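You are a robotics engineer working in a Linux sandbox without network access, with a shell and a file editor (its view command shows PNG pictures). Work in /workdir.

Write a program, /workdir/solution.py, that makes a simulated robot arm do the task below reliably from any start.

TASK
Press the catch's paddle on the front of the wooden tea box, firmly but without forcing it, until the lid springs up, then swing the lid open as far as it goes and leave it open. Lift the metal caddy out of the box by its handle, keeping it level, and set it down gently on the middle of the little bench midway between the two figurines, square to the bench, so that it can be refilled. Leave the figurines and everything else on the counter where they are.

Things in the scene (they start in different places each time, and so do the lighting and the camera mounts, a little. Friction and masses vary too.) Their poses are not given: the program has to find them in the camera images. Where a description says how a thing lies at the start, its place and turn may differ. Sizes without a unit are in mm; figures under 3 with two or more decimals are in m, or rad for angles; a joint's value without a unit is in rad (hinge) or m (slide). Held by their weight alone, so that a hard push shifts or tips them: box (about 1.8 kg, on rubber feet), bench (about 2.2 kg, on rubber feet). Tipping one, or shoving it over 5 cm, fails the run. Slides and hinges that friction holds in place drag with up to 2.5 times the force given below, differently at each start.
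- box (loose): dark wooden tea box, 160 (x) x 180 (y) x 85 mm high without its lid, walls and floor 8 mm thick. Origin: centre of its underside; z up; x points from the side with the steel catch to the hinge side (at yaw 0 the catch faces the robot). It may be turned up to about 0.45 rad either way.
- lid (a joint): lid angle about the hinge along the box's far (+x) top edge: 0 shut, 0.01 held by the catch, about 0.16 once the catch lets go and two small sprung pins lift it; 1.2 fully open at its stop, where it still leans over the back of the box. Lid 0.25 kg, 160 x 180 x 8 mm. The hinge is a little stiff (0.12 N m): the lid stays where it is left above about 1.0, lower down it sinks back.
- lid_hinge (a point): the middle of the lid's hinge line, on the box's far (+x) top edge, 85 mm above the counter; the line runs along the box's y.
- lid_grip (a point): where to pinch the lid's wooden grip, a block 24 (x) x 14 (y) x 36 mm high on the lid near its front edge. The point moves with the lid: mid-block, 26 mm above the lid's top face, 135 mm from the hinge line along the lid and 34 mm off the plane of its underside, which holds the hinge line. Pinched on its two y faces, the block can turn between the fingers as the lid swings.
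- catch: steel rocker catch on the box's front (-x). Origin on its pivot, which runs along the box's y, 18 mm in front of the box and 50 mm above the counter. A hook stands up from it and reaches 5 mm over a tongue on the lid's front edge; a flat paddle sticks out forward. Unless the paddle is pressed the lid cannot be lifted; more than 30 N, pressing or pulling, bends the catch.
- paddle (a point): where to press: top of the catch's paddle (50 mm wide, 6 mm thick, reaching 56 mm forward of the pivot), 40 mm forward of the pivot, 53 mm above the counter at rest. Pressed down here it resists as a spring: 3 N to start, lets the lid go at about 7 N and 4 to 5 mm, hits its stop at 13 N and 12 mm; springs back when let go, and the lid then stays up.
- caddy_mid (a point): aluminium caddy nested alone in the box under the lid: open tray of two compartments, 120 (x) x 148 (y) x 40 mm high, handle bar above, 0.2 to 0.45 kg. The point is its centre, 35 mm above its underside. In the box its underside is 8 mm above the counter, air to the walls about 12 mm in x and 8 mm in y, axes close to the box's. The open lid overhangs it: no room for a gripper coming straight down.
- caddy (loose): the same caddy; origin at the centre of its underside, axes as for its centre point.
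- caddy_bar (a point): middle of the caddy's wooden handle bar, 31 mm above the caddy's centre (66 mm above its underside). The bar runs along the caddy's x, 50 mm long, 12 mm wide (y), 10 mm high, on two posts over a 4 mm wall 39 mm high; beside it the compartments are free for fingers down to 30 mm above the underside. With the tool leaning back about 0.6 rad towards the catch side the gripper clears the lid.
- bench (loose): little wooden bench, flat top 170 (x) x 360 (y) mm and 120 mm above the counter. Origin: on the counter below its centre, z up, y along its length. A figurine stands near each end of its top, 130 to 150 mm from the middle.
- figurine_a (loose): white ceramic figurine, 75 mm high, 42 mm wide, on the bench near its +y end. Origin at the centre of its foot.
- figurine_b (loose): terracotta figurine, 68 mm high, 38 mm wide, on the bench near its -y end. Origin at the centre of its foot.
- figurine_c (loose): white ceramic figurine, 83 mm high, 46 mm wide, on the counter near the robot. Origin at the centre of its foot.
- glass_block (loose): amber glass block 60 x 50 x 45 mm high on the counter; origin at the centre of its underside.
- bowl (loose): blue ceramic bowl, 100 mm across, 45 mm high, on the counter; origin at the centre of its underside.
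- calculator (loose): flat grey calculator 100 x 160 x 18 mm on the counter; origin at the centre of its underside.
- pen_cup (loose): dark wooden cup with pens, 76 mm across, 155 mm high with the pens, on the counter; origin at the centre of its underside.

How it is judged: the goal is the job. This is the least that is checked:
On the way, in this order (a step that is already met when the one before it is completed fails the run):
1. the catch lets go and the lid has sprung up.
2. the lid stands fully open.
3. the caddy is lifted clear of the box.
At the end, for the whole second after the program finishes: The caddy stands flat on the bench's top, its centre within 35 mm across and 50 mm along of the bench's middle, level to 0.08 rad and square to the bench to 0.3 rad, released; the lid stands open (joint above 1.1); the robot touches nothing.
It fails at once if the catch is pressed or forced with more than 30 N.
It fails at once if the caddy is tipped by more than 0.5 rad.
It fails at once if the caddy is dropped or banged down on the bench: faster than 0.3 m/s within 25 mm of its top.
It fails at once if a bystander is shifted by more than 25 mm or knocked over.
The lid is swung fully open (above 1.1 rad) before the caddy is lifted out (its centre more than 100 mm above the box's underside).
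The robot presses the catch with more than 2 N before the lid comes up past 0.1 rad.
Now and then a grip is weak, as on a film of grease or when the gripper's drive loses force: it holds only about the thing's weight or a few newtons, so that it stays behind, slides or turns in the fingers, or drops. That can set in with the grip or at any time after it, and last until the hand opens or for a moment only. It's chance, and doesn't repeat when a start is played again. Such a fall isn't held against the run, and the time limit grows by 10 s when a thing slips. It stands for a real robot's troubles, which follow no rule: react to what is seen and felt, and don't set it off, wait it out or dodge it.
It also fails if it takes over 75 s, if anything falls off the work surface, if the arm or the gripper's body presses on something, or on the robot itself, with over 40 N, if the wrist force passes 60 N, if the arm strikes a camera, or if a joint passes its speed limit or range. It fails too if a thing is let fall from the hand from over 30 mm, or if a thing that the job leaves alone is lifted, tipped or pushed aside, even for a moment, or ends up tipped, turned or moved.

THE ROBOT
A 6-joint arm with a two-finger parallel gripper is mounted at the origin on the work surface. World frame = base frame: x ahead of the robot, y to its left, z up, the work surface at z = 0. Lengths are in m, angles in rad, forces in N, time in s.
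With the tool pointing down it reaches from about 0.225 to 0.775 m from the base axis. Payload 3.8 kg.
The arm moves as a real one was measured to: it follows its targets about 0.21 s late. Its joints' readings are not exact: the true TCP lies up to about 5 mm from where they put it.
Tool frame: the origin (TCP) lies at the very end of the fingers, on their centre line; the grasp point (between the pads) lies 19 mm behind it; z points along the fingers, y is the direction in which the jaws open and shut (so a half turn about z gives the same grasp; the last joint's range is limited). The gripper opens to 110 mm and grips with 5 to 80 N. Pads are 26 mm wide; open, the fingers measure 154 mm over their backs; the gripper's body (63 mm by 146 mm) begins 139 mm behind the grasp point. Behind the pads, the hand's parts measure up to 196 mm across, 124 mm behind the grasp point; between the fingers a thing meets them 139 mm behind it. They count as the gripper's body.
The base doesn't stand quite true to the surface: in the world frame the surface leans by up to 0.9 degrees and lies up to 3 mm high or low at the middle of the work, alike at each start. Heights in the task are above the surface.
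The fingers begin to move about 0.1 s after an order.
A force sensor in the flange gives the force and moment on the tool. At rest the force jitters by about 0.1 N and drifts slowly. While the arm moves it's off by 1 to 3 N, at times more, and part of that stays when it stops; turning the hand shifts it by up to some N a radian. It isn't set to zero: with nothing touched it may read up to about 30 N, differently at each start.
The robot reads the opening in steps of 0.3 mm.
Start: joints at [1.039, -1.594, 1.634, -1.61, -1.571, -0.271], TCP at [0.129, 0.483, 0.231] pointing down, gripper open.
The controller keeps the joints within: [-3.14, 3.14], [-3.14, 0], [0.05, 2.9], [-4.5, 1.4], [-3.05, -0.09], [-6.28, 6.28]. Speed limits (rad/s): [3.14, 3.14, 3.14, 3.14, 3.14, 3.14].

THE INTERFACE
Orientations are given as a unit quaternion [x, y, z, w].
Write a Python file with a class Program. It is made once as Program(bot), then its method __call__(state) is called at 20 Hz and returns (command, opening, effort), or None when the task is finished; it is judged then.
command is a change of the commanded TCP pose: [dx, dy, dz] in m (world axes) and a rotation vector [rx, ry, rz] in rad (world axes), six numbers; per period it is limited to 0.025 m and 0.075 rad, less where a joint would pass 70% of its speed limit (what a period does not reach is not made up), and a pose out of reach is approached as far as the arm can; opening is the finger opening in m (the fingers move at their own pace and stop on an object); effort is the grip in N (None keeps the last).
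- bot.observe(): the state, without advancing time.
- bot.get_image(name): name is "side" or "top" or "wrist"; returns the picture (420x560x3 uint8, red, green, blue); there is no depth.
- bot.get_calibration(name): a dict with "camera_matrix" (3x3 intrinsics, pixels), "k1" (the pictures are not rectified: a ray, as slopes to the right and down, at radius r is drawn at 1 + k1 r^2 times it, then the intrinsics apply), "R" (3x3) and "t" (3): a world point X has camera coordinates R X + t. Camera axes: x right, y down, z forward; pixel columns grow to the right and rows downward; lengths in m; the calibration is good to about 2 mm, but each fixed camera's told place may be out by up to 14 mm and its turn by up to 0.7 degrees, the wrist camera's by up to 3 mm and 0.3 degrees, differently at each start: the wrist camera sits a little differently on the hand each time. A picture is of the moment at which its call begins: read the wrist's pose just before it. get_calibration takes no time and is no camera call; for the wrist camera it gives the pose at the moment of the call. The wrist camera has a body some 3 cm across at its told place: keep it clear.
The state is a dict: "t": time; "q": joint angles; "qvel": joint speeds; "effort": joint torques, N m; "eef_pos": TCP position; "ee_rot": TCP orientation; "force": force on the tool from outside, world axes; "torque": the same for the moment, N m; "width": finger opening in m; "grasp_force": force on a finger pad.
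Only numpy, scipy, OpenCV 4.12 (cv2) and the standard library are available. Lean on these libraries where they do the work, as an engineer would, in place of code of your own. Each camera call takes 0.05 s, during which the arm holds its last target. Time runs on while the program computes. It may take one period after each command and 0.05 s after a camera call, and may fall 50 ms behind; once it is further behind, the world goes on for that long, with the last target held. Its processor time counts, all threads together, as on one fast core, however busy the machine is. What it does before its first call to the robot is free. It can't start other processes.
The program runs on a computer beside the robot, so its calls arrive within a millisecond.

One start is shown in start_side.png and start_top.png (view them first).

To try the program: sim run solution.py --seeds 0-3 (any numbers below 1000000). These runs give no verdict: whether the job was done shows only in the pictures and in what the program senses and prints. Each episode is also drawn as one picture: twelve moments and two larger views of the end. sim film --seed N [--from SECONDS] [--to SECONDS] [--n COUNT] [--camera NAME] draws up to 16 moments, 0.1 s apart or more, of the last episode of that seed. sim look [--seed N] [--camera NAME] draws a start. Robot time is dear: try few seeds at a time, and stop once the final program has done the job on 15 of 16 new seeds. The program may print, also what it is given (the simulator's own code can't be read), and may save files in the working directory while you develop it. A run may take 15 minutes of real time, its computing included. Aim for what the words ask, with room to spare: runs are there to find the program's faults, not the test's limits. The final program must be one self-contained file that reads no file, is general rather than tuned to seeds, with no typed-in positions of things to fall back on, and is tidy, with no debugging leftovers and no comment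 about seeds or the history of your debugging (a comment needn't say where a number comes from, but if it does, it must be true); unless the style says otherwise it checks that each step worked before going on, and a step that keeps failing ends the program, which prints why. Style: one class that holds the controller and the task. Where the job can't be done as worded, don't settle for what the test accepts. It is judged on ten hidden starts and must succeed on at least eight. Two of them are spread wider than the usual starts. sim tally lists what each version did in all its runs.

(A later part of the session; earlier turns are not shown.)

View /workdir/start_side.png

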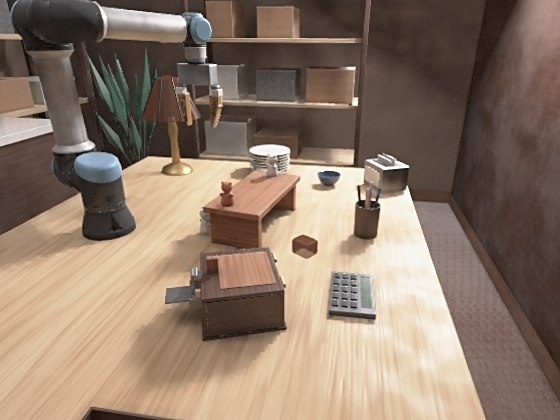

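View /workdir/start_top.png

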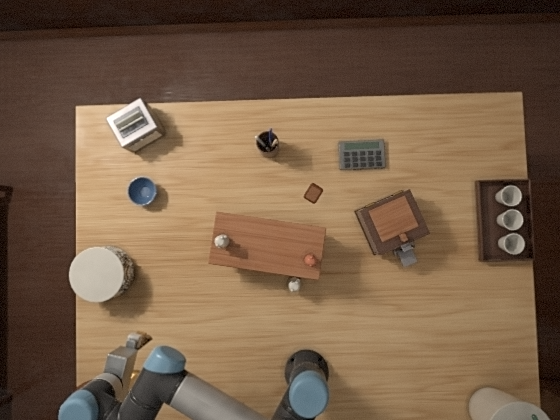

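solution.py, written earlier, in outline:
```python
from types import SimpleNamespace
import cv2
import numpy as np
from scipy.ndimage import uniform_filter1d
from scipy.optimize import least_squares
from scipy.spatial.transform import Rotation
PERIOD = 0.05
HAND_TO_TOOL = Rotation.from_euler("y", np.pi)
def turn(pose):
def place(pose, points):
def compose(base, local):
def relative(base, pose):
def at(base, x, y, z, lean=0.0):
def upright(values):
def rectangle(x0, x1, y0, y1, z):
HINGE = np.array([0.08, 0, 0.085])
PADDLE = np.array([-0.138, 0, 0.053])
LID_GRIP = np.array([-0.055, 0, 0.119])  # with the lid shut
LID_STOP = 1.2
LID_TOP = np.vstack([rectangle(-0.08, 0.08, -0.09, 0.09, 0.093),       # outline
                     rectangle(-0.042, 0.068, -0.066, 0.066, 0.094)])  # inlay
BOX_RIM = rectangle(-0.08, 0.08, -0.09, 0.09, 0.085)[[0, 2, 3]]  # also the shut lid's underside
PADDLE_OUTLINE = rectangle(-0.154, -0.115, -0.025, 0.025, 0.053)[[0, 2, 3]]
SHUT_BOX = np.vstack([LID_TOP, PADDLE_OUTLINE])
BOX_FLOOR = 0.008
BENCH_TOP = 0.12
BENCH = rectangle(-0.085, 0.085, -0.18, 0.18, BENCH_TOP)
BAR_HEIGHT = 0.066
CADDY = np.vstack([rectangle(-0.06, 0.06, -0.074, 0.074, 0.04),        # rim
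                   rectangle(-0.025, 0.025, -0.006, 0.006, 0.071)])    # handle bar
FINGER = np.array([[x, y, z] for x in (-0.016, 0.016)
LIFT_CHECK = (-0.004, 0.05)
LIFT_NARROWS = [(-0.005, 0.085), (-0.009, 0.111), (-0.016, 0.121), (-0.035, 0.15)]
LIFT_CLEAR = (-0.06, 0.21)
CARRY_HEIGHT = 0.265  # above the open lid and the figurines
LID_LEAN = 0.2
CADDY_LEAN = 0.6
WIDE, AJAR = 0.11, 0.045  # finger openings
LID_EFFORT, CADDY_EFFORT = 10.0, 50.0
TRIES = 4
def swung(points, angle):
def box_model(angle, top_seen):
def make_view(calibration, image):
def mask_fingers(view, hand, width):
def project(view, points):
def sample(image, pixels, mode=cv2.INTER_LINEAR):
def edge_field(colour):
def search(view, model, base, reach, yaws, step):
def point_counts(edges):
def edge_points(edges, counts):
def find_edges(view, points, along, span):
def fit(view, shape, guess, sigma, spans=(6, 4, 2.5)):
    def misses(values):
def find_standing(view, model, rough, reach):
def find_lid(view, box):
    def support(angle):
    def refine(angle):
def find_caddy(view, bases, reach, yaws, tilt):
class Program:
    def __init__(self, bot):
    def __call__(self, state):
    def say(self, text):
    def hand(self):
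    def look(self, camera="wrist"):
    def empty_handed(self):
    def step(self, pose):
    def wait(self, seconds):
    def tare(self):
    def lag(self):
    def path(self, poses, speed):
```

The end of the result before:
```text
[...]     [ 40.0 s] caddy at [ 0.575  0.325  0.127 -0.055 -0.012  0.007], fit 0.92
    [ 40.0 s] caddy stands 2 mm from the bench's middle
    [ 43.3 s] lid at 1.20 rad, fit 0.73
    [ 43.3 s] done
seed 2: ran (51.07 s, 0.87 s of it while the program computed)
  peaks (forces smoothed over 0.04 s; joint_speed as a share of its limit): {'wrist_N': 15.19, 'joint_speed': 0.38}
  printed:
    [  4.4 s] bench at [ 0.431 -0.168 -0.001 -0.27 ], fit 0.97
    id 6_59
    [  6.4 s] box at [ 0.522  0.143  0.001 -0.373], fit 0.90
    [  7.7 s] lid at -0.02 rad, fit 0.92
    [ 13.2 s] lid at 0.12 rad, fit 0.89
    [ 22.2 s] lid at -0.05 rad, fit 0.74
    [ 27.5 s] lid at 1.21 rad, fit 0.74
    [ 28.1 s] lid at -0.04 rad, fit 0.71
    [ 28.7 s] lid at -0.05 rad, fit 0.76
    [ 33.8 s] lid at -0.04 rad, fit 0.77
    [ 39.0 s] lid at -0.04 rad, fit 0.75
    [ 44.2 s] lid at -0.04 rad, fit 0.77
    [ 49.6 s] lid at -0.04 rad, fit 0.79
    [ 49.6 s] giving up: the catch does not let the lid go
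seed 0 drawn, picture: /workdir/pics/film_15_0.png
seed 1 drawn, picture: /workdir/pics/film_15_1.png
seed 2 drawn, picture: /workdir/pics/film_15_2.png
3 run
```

View /workdir/pics/film_15_1.png

```bash
cd /workdir; cat > sh.py <<'E'
import sys,pickle,cv2,numpy as np
from solution import *
np.set_printoptions(precision=3,suppress=True,linewidth=170)
def load(k): return pickle.load(open(f'data/r_{k}.pkl','rb'))
def handof(st): return np.r_[st['eef_pos'],(Rotation.from_quat(st['ee_rot'])*HAND_TO_TOOL.inv()).as_euler('ZYX')]
def viewof(s):
    v=make_view(s[1],s[2])
    if s[0]=='wrist': mask_fingers(v,handof(s[3]),s[3]['width'])
    return v
def tile(I,n=3):
    I=list(I)+[I[0]*0]*(-len(I)%n); return np.vstack([np.hstack(I[i:i+n]) for i in range(0,len(I),n)])
def draw(im,v,E):
    for u in project(v,edge_points(E,point_counts(E))[0]): cv2.circle(im,np.rint(u).astype(int),0,(0,255,0),2)
def trace(k,t0,t1,n=2,bench=False):
    box,b,_,log=load(k);f0=None;box=b if bench else box
    for st,tg,tag in log[::n]:
        if t0<=st['t']<=t1:
            if f0 is None:f0=st['force']
            print('%.2f'%st['t'],(relative(box,handof(st))[:3]*1e3).round(1),(turn(box).inv().apply(st['force']-f0)).round(1),'%.1f %.1f'%(st['width']*1e3,st['grasp_force']),tag)
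if __name__=='__main__':
    I=[]
    for s in load(sys.argv[1])[2]:
        im=s[2][...,::-1].copy();v=viewof(s)
        cv2.drawContours(im,cv2.findContours(1-v.free,0,1)[0],-1,(255,0,0))
        cv2.putText(im,'%.1f %s'%(s[3]['t'],s[6]),(5,20),0,.6,(255,255,255),2);I.append(im)
    cv2.imwrite('m.png',tile(I,4))
E
python3 sh.py 84_162; python3 -c "
from sh import *
trace('24_154',8.2,38,3)"
```

View /workdir/m.png

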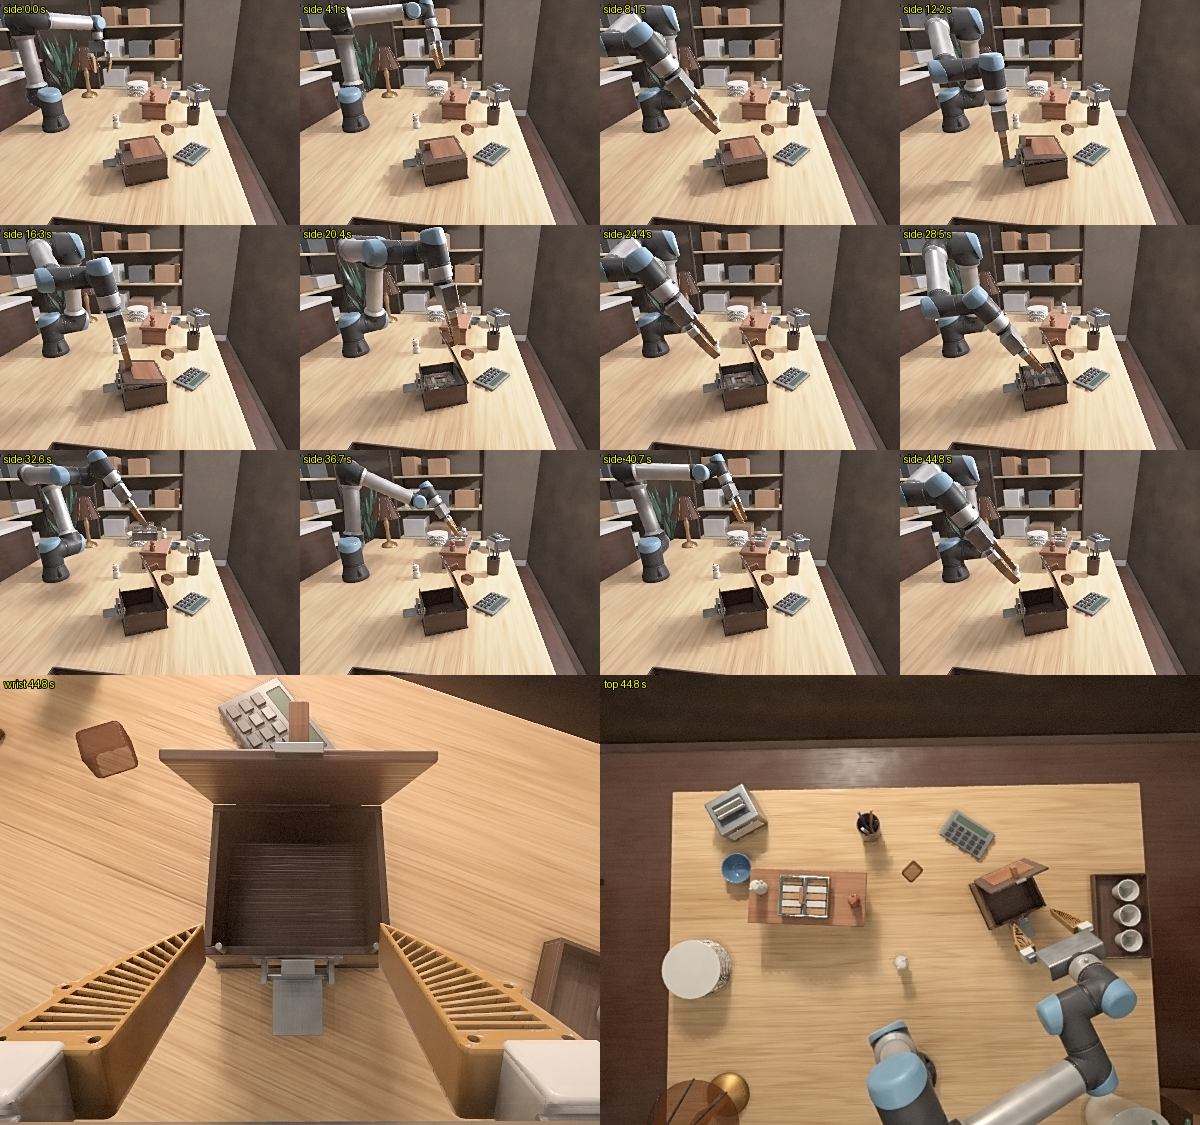

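```text
8.28 [-90.5  -2.2 200.9] [0. 0. 0.] 64.4 0.0 open_lid/press_catch/travel/move
8.43 [-96.7  -2.1 188.5] [ 1.  -0.2  0. ] 8.2 0.0 open_lid/press_catch/travel/move
8.58 [-107.3   -1.8  167.5] [1.4 0.3 0. ] 0.5 0.0 open_lid/press_catch/travel/move
8.73 [-119.6   -1.7  143.6] [ 2.3 -1.1  0.1] 0.5 0.0 open_lid/press_catch/travel/move
8.88 [-129.6   -2.   124.8] [ 1.8 -1.   0.5] 0.5 0.0 open_lid/press_catch/travel/move
9.03 [-134.9   -2.4  115.2] [ 2.5 -1.   1.1] 0.5 0.0 open_lid/press_catch/travel/move
9.18 [-136.7   -2.9  106.9] [ 2.6 -0.5  2.4] 0.5 0.0 open_lid/press_catch/travel/move
9.33 [-137.2   -3.    92.3] [ 2.1 -0.6  2. ] 0.5 0.0 open_lid/press_catch/travel/move
9.48 [-137.3   -2.9   76. ] [ 2.3 -0.3  0.8] 0.5 0.0 open_lid/press_catch/travel/move
9.63 [-137.4   -2.8   67. ] [ 2.2 -0.4  1.1] 0.5 0.0 open_lid/press_catch/travel/move
9.78 [-137.4   -2.8   64.5] [ 2.1 -0.6  1.7] 0.5 0.0 open_lid/press_catch/travel/move
9.93 [-137.4   -2.8   63.9] [ 2.3 -0.2  1.7] 0.5 0.0 open_lid/press_catch/feel_down/tare
10.08 [-137.4   -2.9   63.7] [ 2.  -0.5  1.9] 0.5 0.0 open_lid/press_catch/feel_down
10.23 [-137.4   -2.9   63.1] [ 1.9 -0.6  2. ] 0.5 0.0 open_lid/press_catch/feel_down
10.38 [-137.4   -2.8   61.4] [ 2.3 -0.7  1.7] 0.5 0.0 open_lid/press_catch/feel_down
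10.53 [-137.4   -2.8   59.4] [ 2.4 -0.6  1.3] 0.5 0.0 open_lid/press_catch/feel_down
10.68 [-137.4   -2.8   57.3] [ 1.9 -0.7  1.6] 0.5 0.0 open_lid/press_catch/feel_down
10.83 [-137.4   -2.9   55.2] [ 2.3 -0.5  1.4] 0.5 0.0 open_lid/press_catch/feel_down
10.98 [-137.4   -2.8   53.1] [ 2.3 -0.5  1.7] 0.5 0.0 open_lid/press_catch/feel_down
11.13 [-137.4   -3.    51.3] [1.5 1.2 7.2] 0.5 2.7 open_lid/press_catch/feel_down
11.28 [-137.4   -3.1   49.4] [0.9 1.3 9. ] 0.5 3.7 open_lid/press_catch/feel_down
11.43 [-137.4   -3.1   47.5] [ 0.2  2.2 10.8] 0.5 4.8 open_lid/press_catch/wait
11.58 [-137.4   -3.2   46.6] [ 0.9  2.1 12. ] 0.5 5.2 open_lid/press_catch/wait
11.73 [-137.4   -3.2   46.3] [ 0.6  2.4 11.9] 0.5 5.4 open_lid/press_catch/wait
11.88 [-137.4   -3.2   46.3] [ 0.5  2.4 12. ] 0.5 5.4 open_lid/press_catch/travel/move
12.03 [-137.4   -3.    49. ] [1.1 0.5 7.9] 0.5 3.8 open_lid/press_catch/travel/move
12.18 [-137.3   -2.7   63.7] [ 2.2 -0.2 -0.2] 0.5 0.0 open_lid/press_catch/travel/move
12.33 [-137.2   -3.2   94.6] [ 2.4 -1.7  0.4] 0.5 0.0 open_lid/press_catch/travel/move
12.48 [-137.3   -3.5  126.2] [0.8 0.1 1.6] 0.5 0.0 open_lid/press_catch/travel/move
12.63 [-137.3   -3.3  144.3] [ 1.3 -0.3  1.8] 0.5 0.0 open_lid/view_box/travel/move
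12.78 [-134.7   -2.9  152.5] [ 0.9 -0.5  0.2] 46.0 0.0 open_lid/view_box/travel/move
12.93 [-126.1   -2.4  162.5] [ 2.1 -0.4  0.4] 101.9 0.0 open_lid/view_box/travel/move
13.08 [-111.9   -1.9  177.5] [ 0.7  0.6 -0.6] 109.6 0.0 open_lid/view_box/travel/move
13.23 [-99.3  -2.  191.6] [ 1.3 -0.8 -0.7] 109.9 0.0 open_lid/view_box/travel/move
13.38 [-92.4  -2.3 199.9] [ 0.3 -0.  -1.4] 110.1 0.0 open_lid/view_box/travel/move
13.53 [-90.2  -2.5 202.7] [ 0.3 -0.3 -1.2] 110.1 0.0 open_lid/view_box/travel/move
13.68 [-89.6  -2.5 203.4] [ 0.5 -0.5 -1.8] 110.1 0.0 open_lid/view_box/travel/move
13.88 [-89.3  -2.5 203.6] [ 0.  -0.6 -1.8] 110.1 0.0 open_lid/swing_lid/travel/move
14.03 [-86.9  -2.5 202.7] [-0.7 -0.4 -1.4] 64.4 0.0 open_lid/swing_lid/travel/move
14.18 [-78.1  -2.2 200. ] [ 0.6 -1.7  0.4] 45.8 0.0 open_lid/swing_lid/travel/move
14.33 [-63.8  -1.9 196.2] [ 0.4 -0.8  0.5] 45.0 0.0 open_lid/swing_lid/travel/move
14.48 [-51.8  -1.9 193.6] [ 1.5  0.4 -0.3] 45.0 0.0 open_lid/swing_lid/move
14.63 [-46.1  -2.1 192. ] [ 1.8 -0.7  1. ] 45.0 0.0 open_lid/swing_lid/move
14.78 [-44.7  -2.3 184.4] [ 1.6 -1.   1.3] 45.0 0.0 open_lid/swing_lid/move
14.93 [-44.4  -2.3 171.5] [ 1.  -0.4  1. ] 45.0 0.0 open_lid/swing_lid/move
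15.08 [-44.4  -2.4 157. ] [ 1.4 -1.1  1.3] 45.0 0.0 open_lid/swing_lid/move
15.23 [-44.4  -2.3 142.8] [ 1.1 -0.  -0. ] 45.0 0.0 open_lid/swing_lid/move
15.38 [-44.4  -2.2 135.2] [ 1.7 -1.2  0.8] 45.0 0.0 open_lid/swing_lid/move
15.53 [-44.4  -2.2 133. ] [ 1.4 -0.5  0.6] 45.0 0.0 open_lid/swing_lid/move
15.68 [-44.4  -2.2 132.5] [ 1.3 -0.4  0.6] 45.0 0.0 open_lid/swing_lid/tare
15.83 [-44.4  -2.2 132.4] [ 1.3 -0.5  0.8] 45.0 0.0 open_lid/swing_lid/pinch/wait
15.98 [-44.4  -2.2 132.4] [ 1.6 -0.1 -0.2] 19.2 1.6 open_lid/swing_lid/pinch/wait
16.13 [-44.6  -2.7 132.5] [ 0.  -3.9  0.8] 13.0 10.0 open_lid/swing_lid/pinch/wait
16.28 [-44.6  -2.7 132.5] [ 0.1 -4.4  0.6] 13.0 10.0 open_lid/swing_lid/lead_lid
16.43 [-44.6  -2.8 132.5] [ 0.1 -4.1  0.9] 13.0 10.0 open_lid/swing_lid/lead_lid
16.58 [-44.5  -2.7 132.8] [-0.2 -4.4 -1.9] 13.0 10.0 open_lid/swing_lid/lead_lid
16.73 [-43.6  -2.7 134.7] [-0.5 -3.9 -1.9] 13.0 10.0 open_lid/swing_lid/lead_lid
16.88 [-41.9  -2.8 138.3] [-1.1 -3.9 -2.8] 13.0 10.0 open_lid/swing_lid/lead_lid
17.03 [-39.2  -2.8 143.4] [-1.8 -3.8 -2.4] 13.0 10.0 open_lid/swing_lid/lead_lid
17.18 [-35.5  -2.9 149.7] [-3.  -2.4 -2.1] 13.0 10.0 open_lid/swing_lid/lead_lid
17.33 [-30.6  -3.  156.9] [-4.1 -3.  -2.4] 13.0 10.0 open_lid/swing_lid/lead_lid
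17.48 [-24.6  -3.  164.7] [-3.6 -2.7 -0.9] 13.0 10.0 open_lid/swing_lid/lead_lid
17.63 [-17.6  -3.1 172.5] [-4.5 -2.6 -0.1] 13.0 10.0 open_lid/swing_lid/lead_lid
17.78 [ -9.6  -3.1 180.1] [-3.7 -2.5  0.7] 12.8 10.0 open_lid/swing_lid/lead_lid
17.93 [ -0.9  -3.1 187.3] [-3.7 -2.2  1.1] 12.8 10.0 open_lid/swing_lid/lead_lid
18.08 [  8.4  -3.1 193.7] [-3.5 -3.4  1.5] 12.8 10.0 open_lid/swing_lid/lead_lid
18.23 [ 17.8  -3.1 199.2] [-3.9 -3.3  2.4] 12.8 10.0 open_lid/swing_lid/lead_lid
18.38 [ 27.1  -3.  203.8] [-3.4 -3.2  2.7] 12.8 10.0 open_lid/swing_lid/lead_lid
18.53 [ 35.9  -3.  207.3] [-3.5 -3.3  3.5] 12.8 10.0 open_lid/swing_lid/lead_lid
18.68 [ 43.8  -3.  210. ] [-2.7 -3.9  3. ] 12.8 10.0 open_lid/swing_lid/lead_lid
18.83 [ 50.5  -3.  211.8] [-3.1 -3.   3.3] 12.8 10.0 open_lid/swing_lid/lead_lid
18.98 [ 55.6  -3.  213. ] [-2.6 -3.4  2.8] 12.8 10.0 open_lid/swing_lid/lead_lid
19.13 [ 58.9  -3.  213.7] [-2.3 -3.6  2.6] 12.8 10.0 open_lid/swing_lid/lead_lid
19.28 [ 60.2  -3.  214. ] [-2.4 -3.3  2.3] 12.8 10.0 open_lid/swing_lid/lead_lid
19.43 [ 60.6  -3.  214.1] [-2.3 -3.1  2.3] 12.8 10.0 open_lid/swing_lid/lead_lid
19.58 [ 61.2  -3.  214.2] [-2.3 -3.   2.2] 12.8 10.0 open_lid/swing_lid/lead_lid
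19.73 [ 62.1  -3.1 214.3] [-2.6 -2.6  2.2] 12.8 10.0 open_lid/swing_lid/lead_lid
19.88 [ 63.1  -3.1 214.5] [-2.3 -2.6  2.2] 12.8 10.0 open_lid/swing_lid/lead_lid
20.03 [ 64.2  -3.1 214.7] [-2.5 -2.3  2.3] 12.8 10.0 open_lid/swing_lid/lead_lid
20.18 [ 65.2  -3.1 214.8] [-2.5 -2.3  2.1] 12.8 10.0 open_lid/swing_lid/lead_lid
20.33 [ 66.3  -3.1 215. ] [-2.3 -2.1  1.9] 12.8 10.0 open_lid/swing_lid/lead_lid
20.48 [ 67.3  -3.  215.1] [-2.1 -2.2  1.8] 12.8 10.0 open_lid/swing_lid/lead_lid
20.63 [ 68.4  -3.1 215.3] [-2.2 -2.5  2.5] 12.8 10.0 open_lid/swing_lid/lead_lid
20.78 [ 69.4  -3.  215.4] [-2.4 -2.7  2.7] 12.8 10.0 open_lid/swing_lid/lead_lid
20.93 [ 70.2  -3.1 215.4] [-5.5 -1.9  2.6] 12.8 10.0 open_lid/swing_lid/lead_lid
21.08 [ 70.2  -3.2 215.4] [-6.  -1.   2.7] 12.8 10.0 open_lid/swing_lid/release/wait
21.23 [ 70.5  -3.  215.5] [ 1.  -0.5  0.1] 41.8 0.0 open_lid/swing_lid/release/wait
21.38 [ 70.2  -3.1 215.4] [ 1.1 -0.9  0.2] 45.0 0.0 open_lid/swing_lid/travel/move
21.53 [ 70.2  -3.  216.3] [ 0.9 -0.4 -0.1] 45.0 0.0 open_lid/swing_lid/travel/move
21.68 [ 70.2  -3.  225.1] [ 1.8 -0.7  0.2] 45.0 0.0 open_lid/swing_lid/travel/move
21.83 [ 70.3  -3.2 239.8] [ 1.6 -0.5  1.1] 45.0 0.0 open_lid/view_box/travel/move
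21.98 [ 70.2  -3.2 251.7] [ 1.  -0.7 -0.3] 54.0 0.0 open_lid/view_box/travel/move
22.13 [ 68.4  -3.  263.6] [ 3.  -0.3 -0.7] 103.2 0.0 open_lid/view_box/travel/move
22.28 [ 55.5  -3.1 278. ] [ 3.5 -0.8  1.2] 109.6 0.0 open_lid/view_box/travel/move
22.43 [ 25.8  -3.5 287.9] [ 3.  -1.1  1. ] 109.9 0.0 open_lid/view_box/travel/move
22.58 [-14.   -3.8 289. ] [ 2.9 -0.5  1.8] 110.1 0.0 open_lid/view_box/travel/move
22.73 [-49.   -3.8 277.8] [-0.  -1.9  1. ] 110.1 0.0 open_lid/view_box/travel/move
22.88 [-71.7  -3.7 251.7] [ 0.2 -0.2 -0.3] 110.1 0.0 open_lid/view_box/travel/move
23.03 [-83.1  -3.3 224.6] [ 0.2 -0.4 -2. ] 110.1 0.0 open_lid/view_box/travel/move
23.18 [-87.8  -2.8 210. ] [ 0.6 -0.6 -1.6] 110.1 0.0 open_lid/view_box/travel/move
23.33 [-89.   -2.7 205.9] [ 0.2 -0.3 -0.5] 110.1 0.0 open_lid/view_box/travel/move
23.48 [-89.2  -2.6 204.8] [ 0.6 -0.5 -0.5] 110.1 0.0 move_caddy/locate_caddy/view_box/travel/move
23.73 [-89.4  -2.5 204.5] [ 0.7 -0.5 -1. ] 110.1 0.0 move_caddy/locate_caddy/view_box/travel/move
23.88 [-89.6  -1.7 204.6] [ 0.9 -0.5 -0.9] 110.1 0.0 move_caddy/locate_caddy/view_box/travel/move
24.03 [-89.9  -0.7 204.8] [ 1.  -0.8 -1.1] 110.1 0.0 move_caddy/locate_caddy/view_box/travel/move
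24.32 [-90.1  -0.1 204.9] [ 0.8 -0.2 -0.8] 110.1 0.0 move_caddy/transfer/travel/move
24.48 [-88.5  -0.1 202.5] [ 0.1 -0.7 -0.6] 84.1 0.0 move_caddy/transfer/travel/move
24.62 [-80.1  -0.4 189.5] [-0.6  0.2 -0.8] 47.3 0.0 move_caddy/transfer/travel/move
24.77 [-64.2  -0.3 164.4] [ 1.6 -0.8 -2.2] 45.2 0.0 move_caddy/transfer/travel/move
24.93 [-49.6   0.5 141.3] [ 0.7 -0.4 -2.6] 45.0 0.0 move_caddy/transfer/move
25.07 [-41.9   1.  129.5] [ 0.5 -0.6 -1. ] 45.0 0.0 move_caddy/transfer/move
25.23 [-35.4   1.1 120.4] [-0.3 -0.4 -1.1] 45.0 0.0 move_caddy/transfer/move
25.38 [-27.5   1.1 109.3] [-0.3  0.1 -1.6] 45.0 0.0 move_caddy/transfer/move
25.52 [-18.9   1.1  97.3] [ 0.1 -0.8 -1.7] 45.0 0.0 move_caddy/transfer/move
25.68 [-10.2   1.2  85.2] [ 0.3 -0.8 -1.6] 45.0 0.0 move_caddy/transfer/move
25.82 [-1.5  1.3 73.1] [ 0.4 -0.5 -1.1] 45.0 0.0 move_caddy/transfer/move
25.98 [ 4.5  1.5 64.7] [ 0.7 -0.4 -2.2] 45.0 0.0 move_caddy/transfer/move
26.12 [ 6.6  1.5 61.9] [ 0.3 -0.4 -1.7] 45.0 0.0 move_caddy/transfer/move
26.27 [ 7.1  1.4 61.2] [ 0.4 -0.5 -1.3] 45.0 0.0 move_caddy/transfer/pinch/wait
26.43 [ 7.2  1.5 61. ] [-0.1 -0.5 -1.4] 19.2 0.0 move_caddy/transfer/pinch/wait
26.57 [ 7.2  1.4 61. ] [-0.6 -0.1 -1. ] 9.3 50.0 move_caddy/transfer/pinch/wait
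26.73 [ 7.2  1.4 61. ] [-0.7  0.1 -1.1] 9.3 50.0 move_caddy/transfer/lift/move
26.88 [ 7.1  1.6 61.2] [-0.1 -0.2 -5.8] 7.4 50.0 move_caddy/transfer/lift/move
27.02 [ 7.   1.7 65.2] [ 0.5  0.1 -6.2] 7.4 50.0 move_caddy/transfer/lift/move
27.18 [ 7.2  1.  72.9] [ 0.5 -0.3 -6. ] 7.4 50.0 move_caddy/transfer/lift/move
27.32 [ 7.2  0.4 81.6] [ 0.6 -0.5 -5.9] 7.4 50.0 move_caddy/transfer/lift/move
27.48 [ 6.9  0.2 90.5] [ 0.3 -0.3 -5.9] 7.4 50.0 move_caddy/transfer/lift/move
27.62 [ 6.6  0.1 96.9] [ 0.6 -0.5 -5.3] 7.4 50.0 move_caddy/transfer/lift/move
27.77 [ 6.5  0.2 99. ] [ 0.3 -0.3 -5.5] 7.4 50.0 move_caddy/transfer/lift/move
27.93 [ 6.4  0.2 99.6] [ 0.6 -0.3 -5.5] 7.4 50.0 move_caddy/transfer/lift/move
28.07 [ 6.4  0.2 99.7] [ 0.8 -0.5 -5.8] 7.4 50.0 move_caddy/transfer/lift/move
28.23 [ 6.4  0.2 99.7] [ 0.6 -0.4 -5.7] 7.4 50.0 move_caddy/transfer/lift/move
28.43 [ 6.4  0.2 99.7] [ 0.3 -0.4 -5.9] 7.4 50.0 move_caddy/transfer/lift/move
28.57 [  6.3   0.3 101.2] [ 0.6 -0.7 -6.4] 7.4 50.0 move_caddy/transfer/lift/move
28.73 [  6.2   0.2 108. ] [-0.1 -0.1 -6.2] 7.4 50.0 move_caddy/transfer/lift/move
28.88 [  5.9   0.2 117.6] [ 0.6 -0.3 -5.7] 7.4 50.0 move_caddy/transfer/lift/move
29.02 [  5.6   0.1 127.9] [ 1.  -0.3 -5.7] 7.4 50.0 move_caddy/transfer/lift/move
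29.18 [  4.6   0.1 138.3] [-0.1 -0.2 -5.8] 7.4 50.0 move_caddy/transfer/lift/move
29.32 [  3.2   0.1 148.6] [-0.6 -0.9 -6.4] 7.4 50.0 move_caddy/transfer/lift/move
29.48 [  0.7   0.1 158.6] [ 0.7  0.1 -6. ] 7.4 50.0 move_caddy/transfer/lift/move
29.62 [ -4.    0.1 167.8] [ 0.9 -0.8 -6. ] 7.4 50.0 move_caddy/transfer/lift/move
29.77 [ -9.5   0.1 176.6] [-0.3  0.3 -5.8] 7.4 50.0 move_caddy/transfer/lift/move
29.93 [-15.2   0.1 185.5] [ 0.6 -0.6 -5.4] 7.4 50.0 move_caddy/transfer/lift/move
30.07 [-20.6   0.  193.7] [ 0.7 -0.7 -5. ] 7.4 50.0 move_caddy/transfer/lift/move
30.23 [-24.3   0.1 199.9] [ 1.1 -0.4 -6.5] 7.4 50.0 move_caddy/transfer/lift/move
30.38 [-29.    0.2 210.5] [ 1.7 -0.5 -6.5] 7.4 50.0 move_caddy/transfer/lift/move
30.52 [-36.9  -0.1 230.5] [ 0.1 -1.  -6.8] 7.4 50.0 move_caddy/transfer/lift/move
30.68 [-44.2  -0.4 256.9] [ 0.4 -0.3 -5.9] 7.4 50.0 move_caddy/transfer/lift/move
30.82 [-48.   -0.5 283.7] [ 0.1 -0.8 -5.6] 7.4 50.0 move_caddy/transfer/lift/move
30.98 [-49.1  -0.3 303.1] [ 0.7 -0.9 -5.4] 7.4 50.0 move_caddy/transfer/deliver/move
31.12 [-49.    0.6 311.7] [ 0.  -1.4 -5.6] 7.4 50.0 move_caddy/transfer/deliver/move
31.27 [-45.2   8.4 314. ] [-0.1 -2.6 -4.6] 7.4 50.0 move_caddy/transfer/deliver/move
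31.43 [-34.7  28.1 314.9] [-0.9 -1.8 -4.1] 7.4 50.0 move_caddy/transfer/deliver/move
31.57 [-19.3  57.2 315.6] [ 0.3 -1.  -6.1] 7.4 50.0 move_caddy/transfer/deliver/move
31.73 [ -2.5  89.5 316. ] [-1.2 -0.8 -4.4] 7.4 50.0 move_caddy/transfer/deliver/move
31.88 [ 14.8 122.6 316.4] [-0.2 -0.  -5.1] 7.4 50.0 move_caddy/transfer/deliver/move
32.02 [ 32.  155.8 316.6] [-1.1 -0.3 -6.2] 7.4 50.0 move_caddy/transfer/deliver/move
32.17 [ 49.2 189.  316.8] [-0.6 -0.9 -6.2] 7.4 50.0 move_caddy/transfer/deliver/move
32.33 [ 66.5 222.3 317. ] [-0.9  0.6 -5.6] 7.4 50.0 move_caddy/transfer/deliver/move
32.48 [ 83.7 255.6 317.2] [-0.9  0.7 -5.8] 7.4 50.0 move_caddy/transfer/deliver/move
32.62 [100.8 288.8 317.6] [-0.5  0.5 -5.9] 7.4 50.0 move_caddy/transfer/deliver/move
32.77 [118.  321.9 317.8] [-1.1  1.7 -5.4] 7.4 50.0 move_caddy/transfer/deliver/move
32.92 [135.2 355.1 318.2] [-0.5  1.  -4.7] 7.4 50.0 move_caddy/transfer/deliver/move
33.08 [152.4 388.2 318.7] [-2.   0.5 -5.6] 7.4 50.0 move_caddy/transfer/deliver/move
33.23 [169.6 421.3 319.2] [-1.1  0.7 -4. ] 7.4 50.0 move_caddy/transfer/deliver/move
33.38 [186.9 454.6 319.7] [-1.8  1.1 -6.5] 7.4 50.0 move_caddy/transfer/deliver/move
33.52 [204.1 487.8 320.2] [-2.3  2.9 -5.5] 7.4 50.0 move_caddy/transfer/deliver/move
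33.67 [221.4 521.  320.7] [ 0.3  2.9 -4.3] 7.4 50.0 move_caddy/transfer/deliver/move
33.83 [237.5 551.9 318.5] [ 0.5  2.3 -4. ] 7.4 50.0 move_caddy/transfer/deliver/move
33.98 [248.4 573.6 305.1] [-0.4  2.  -4.5] 7.4 50.0 move_caddy/transfer/deliver/move
34.12 [253.3 583.1 277.7] [-0.8  1.9 -5.2] 7.4 50.0 move_caddy/transfer/deliver/move
34.27 [254.5 585.6 246.1] [-1.7  2.3 -5.3] 7.4 50.0 move_caddy/transfer/deliver/move
34.42 [254.4 586.2 223.8] [-0.7  1.8 -7.1] 7.4 50.0 move_caddy/transfer/deliver/move
34.58 [254.3 586.3 214.6] [-1.   2.3 -4.8] 7.4 50.0 move_caddy/transfer/deliver/move
34.73 [254.2 586.3 212.2] [-1.1  2.1 -5.2] 7.4 50.0 move_caddy/transfer/deliver/move
34.88 [254.2 586.3 211.6] [-0.9  2.  -5. ] 7.4 50.0 move_caddy/transfer/deliver/move
35.02 [254.2 586.3 211.5] [-1.   2.1 -4.9] 7.4 50.0 move_caddy/transfer/deliver/move
35.17 [254.2 586.3 211.5] [-0.6  2.1 -5. ] 7.4 50.0 move_caddy/transfer/deliver/move
35.38 [254.2 586.3 211.2] [-0.6  2.3 -4.7] 7.4 50.0 move_caddy/transfer/deliver/move
35.52 [254.1 586.  207.5] [-0.5  2.1 -4.4] 7.4 50.0 move_caddy/transfer/deliver/move
35.67 [253.7 585.5 201.1] [-0.8  2.3 -4.8] 7.4 50.0 move_caddy/transfer/deliver/move
35.83 [253.2 584.8 193.9] [-0.6  2.8 -5.1] 7.4 50.0 move_caddy/transfer/deliver/move
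35.98 [252.8 584.4 188.1] [-0.9  2.4 -5.2] 7.4 50.0 move_caddy/transfer/deliver/move
36.12 [252.7 584.2 186. ] [-1.2  2.1 -5. ] 7.4 50.0 move_caddy/transfer/deliver/move
36.27 [252.7 584.1 185.5] [-1.2  2.4 -5.1] 7.4 50.0 move_caddy/transfer/deliver/move
36.42 [252.7 584.1 185.3] [-0.9  2.4 -4.8] 7.4 50.0 move_caddy/transfer/deliver/move
36.58 [252.7 584.1 185.3] [-1.2  2.3 -4.7] 7.4 50.0 move_caddy/transfer/deliver/move
36.73 [252.7 584.1 185.3] [-0.8  2.7 -4.9] 7.4 50.0 move_caddy/transfer/deliver/feel_down/tare
36.88 [252.7 584.1 185.3] [-0.9  2.4 -4.7] 7.4 50.0 move_caddy/transfer/deliver/feel_down
37.02 [252.7 584.1 185.2] [-0.9  2.3 -4.5] 7.4 50.0 move_caddy/transfer/deliver/feel_down
37.17 [252.7 584.1 184.6] [-0.8  2.4 -5. ] 7.4 50.0 move_caddy/transfer/deliver/feel_down
37.33 [252.7 584.1 183.8] [-1.   2.2 -4.7] 7.4 50.0 move_caddy/transfer/deliver/feel_down
37.48 [252.7 584.1 182.9] [-1.   2.2 -4.5] 7.4 50.0 move_caddy/transfer/deliver/feel_down
37.62 [252.7 584.  182.1] [-0.7  1.9 -4.2] 7.4 50.0 move_caddy/transfer/deliver/feel_down
37.77 [252.9 584.1 181.5] [-1.6  2.5 -1.4] 7.4 50.0 move_caddy/transfer/deliver/halt
37.92 [253.  584.  181.5] [-1.8  2.6 -0.1] 7.4 50.0 move_caddy/transfer/deliver/halt/wait
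```

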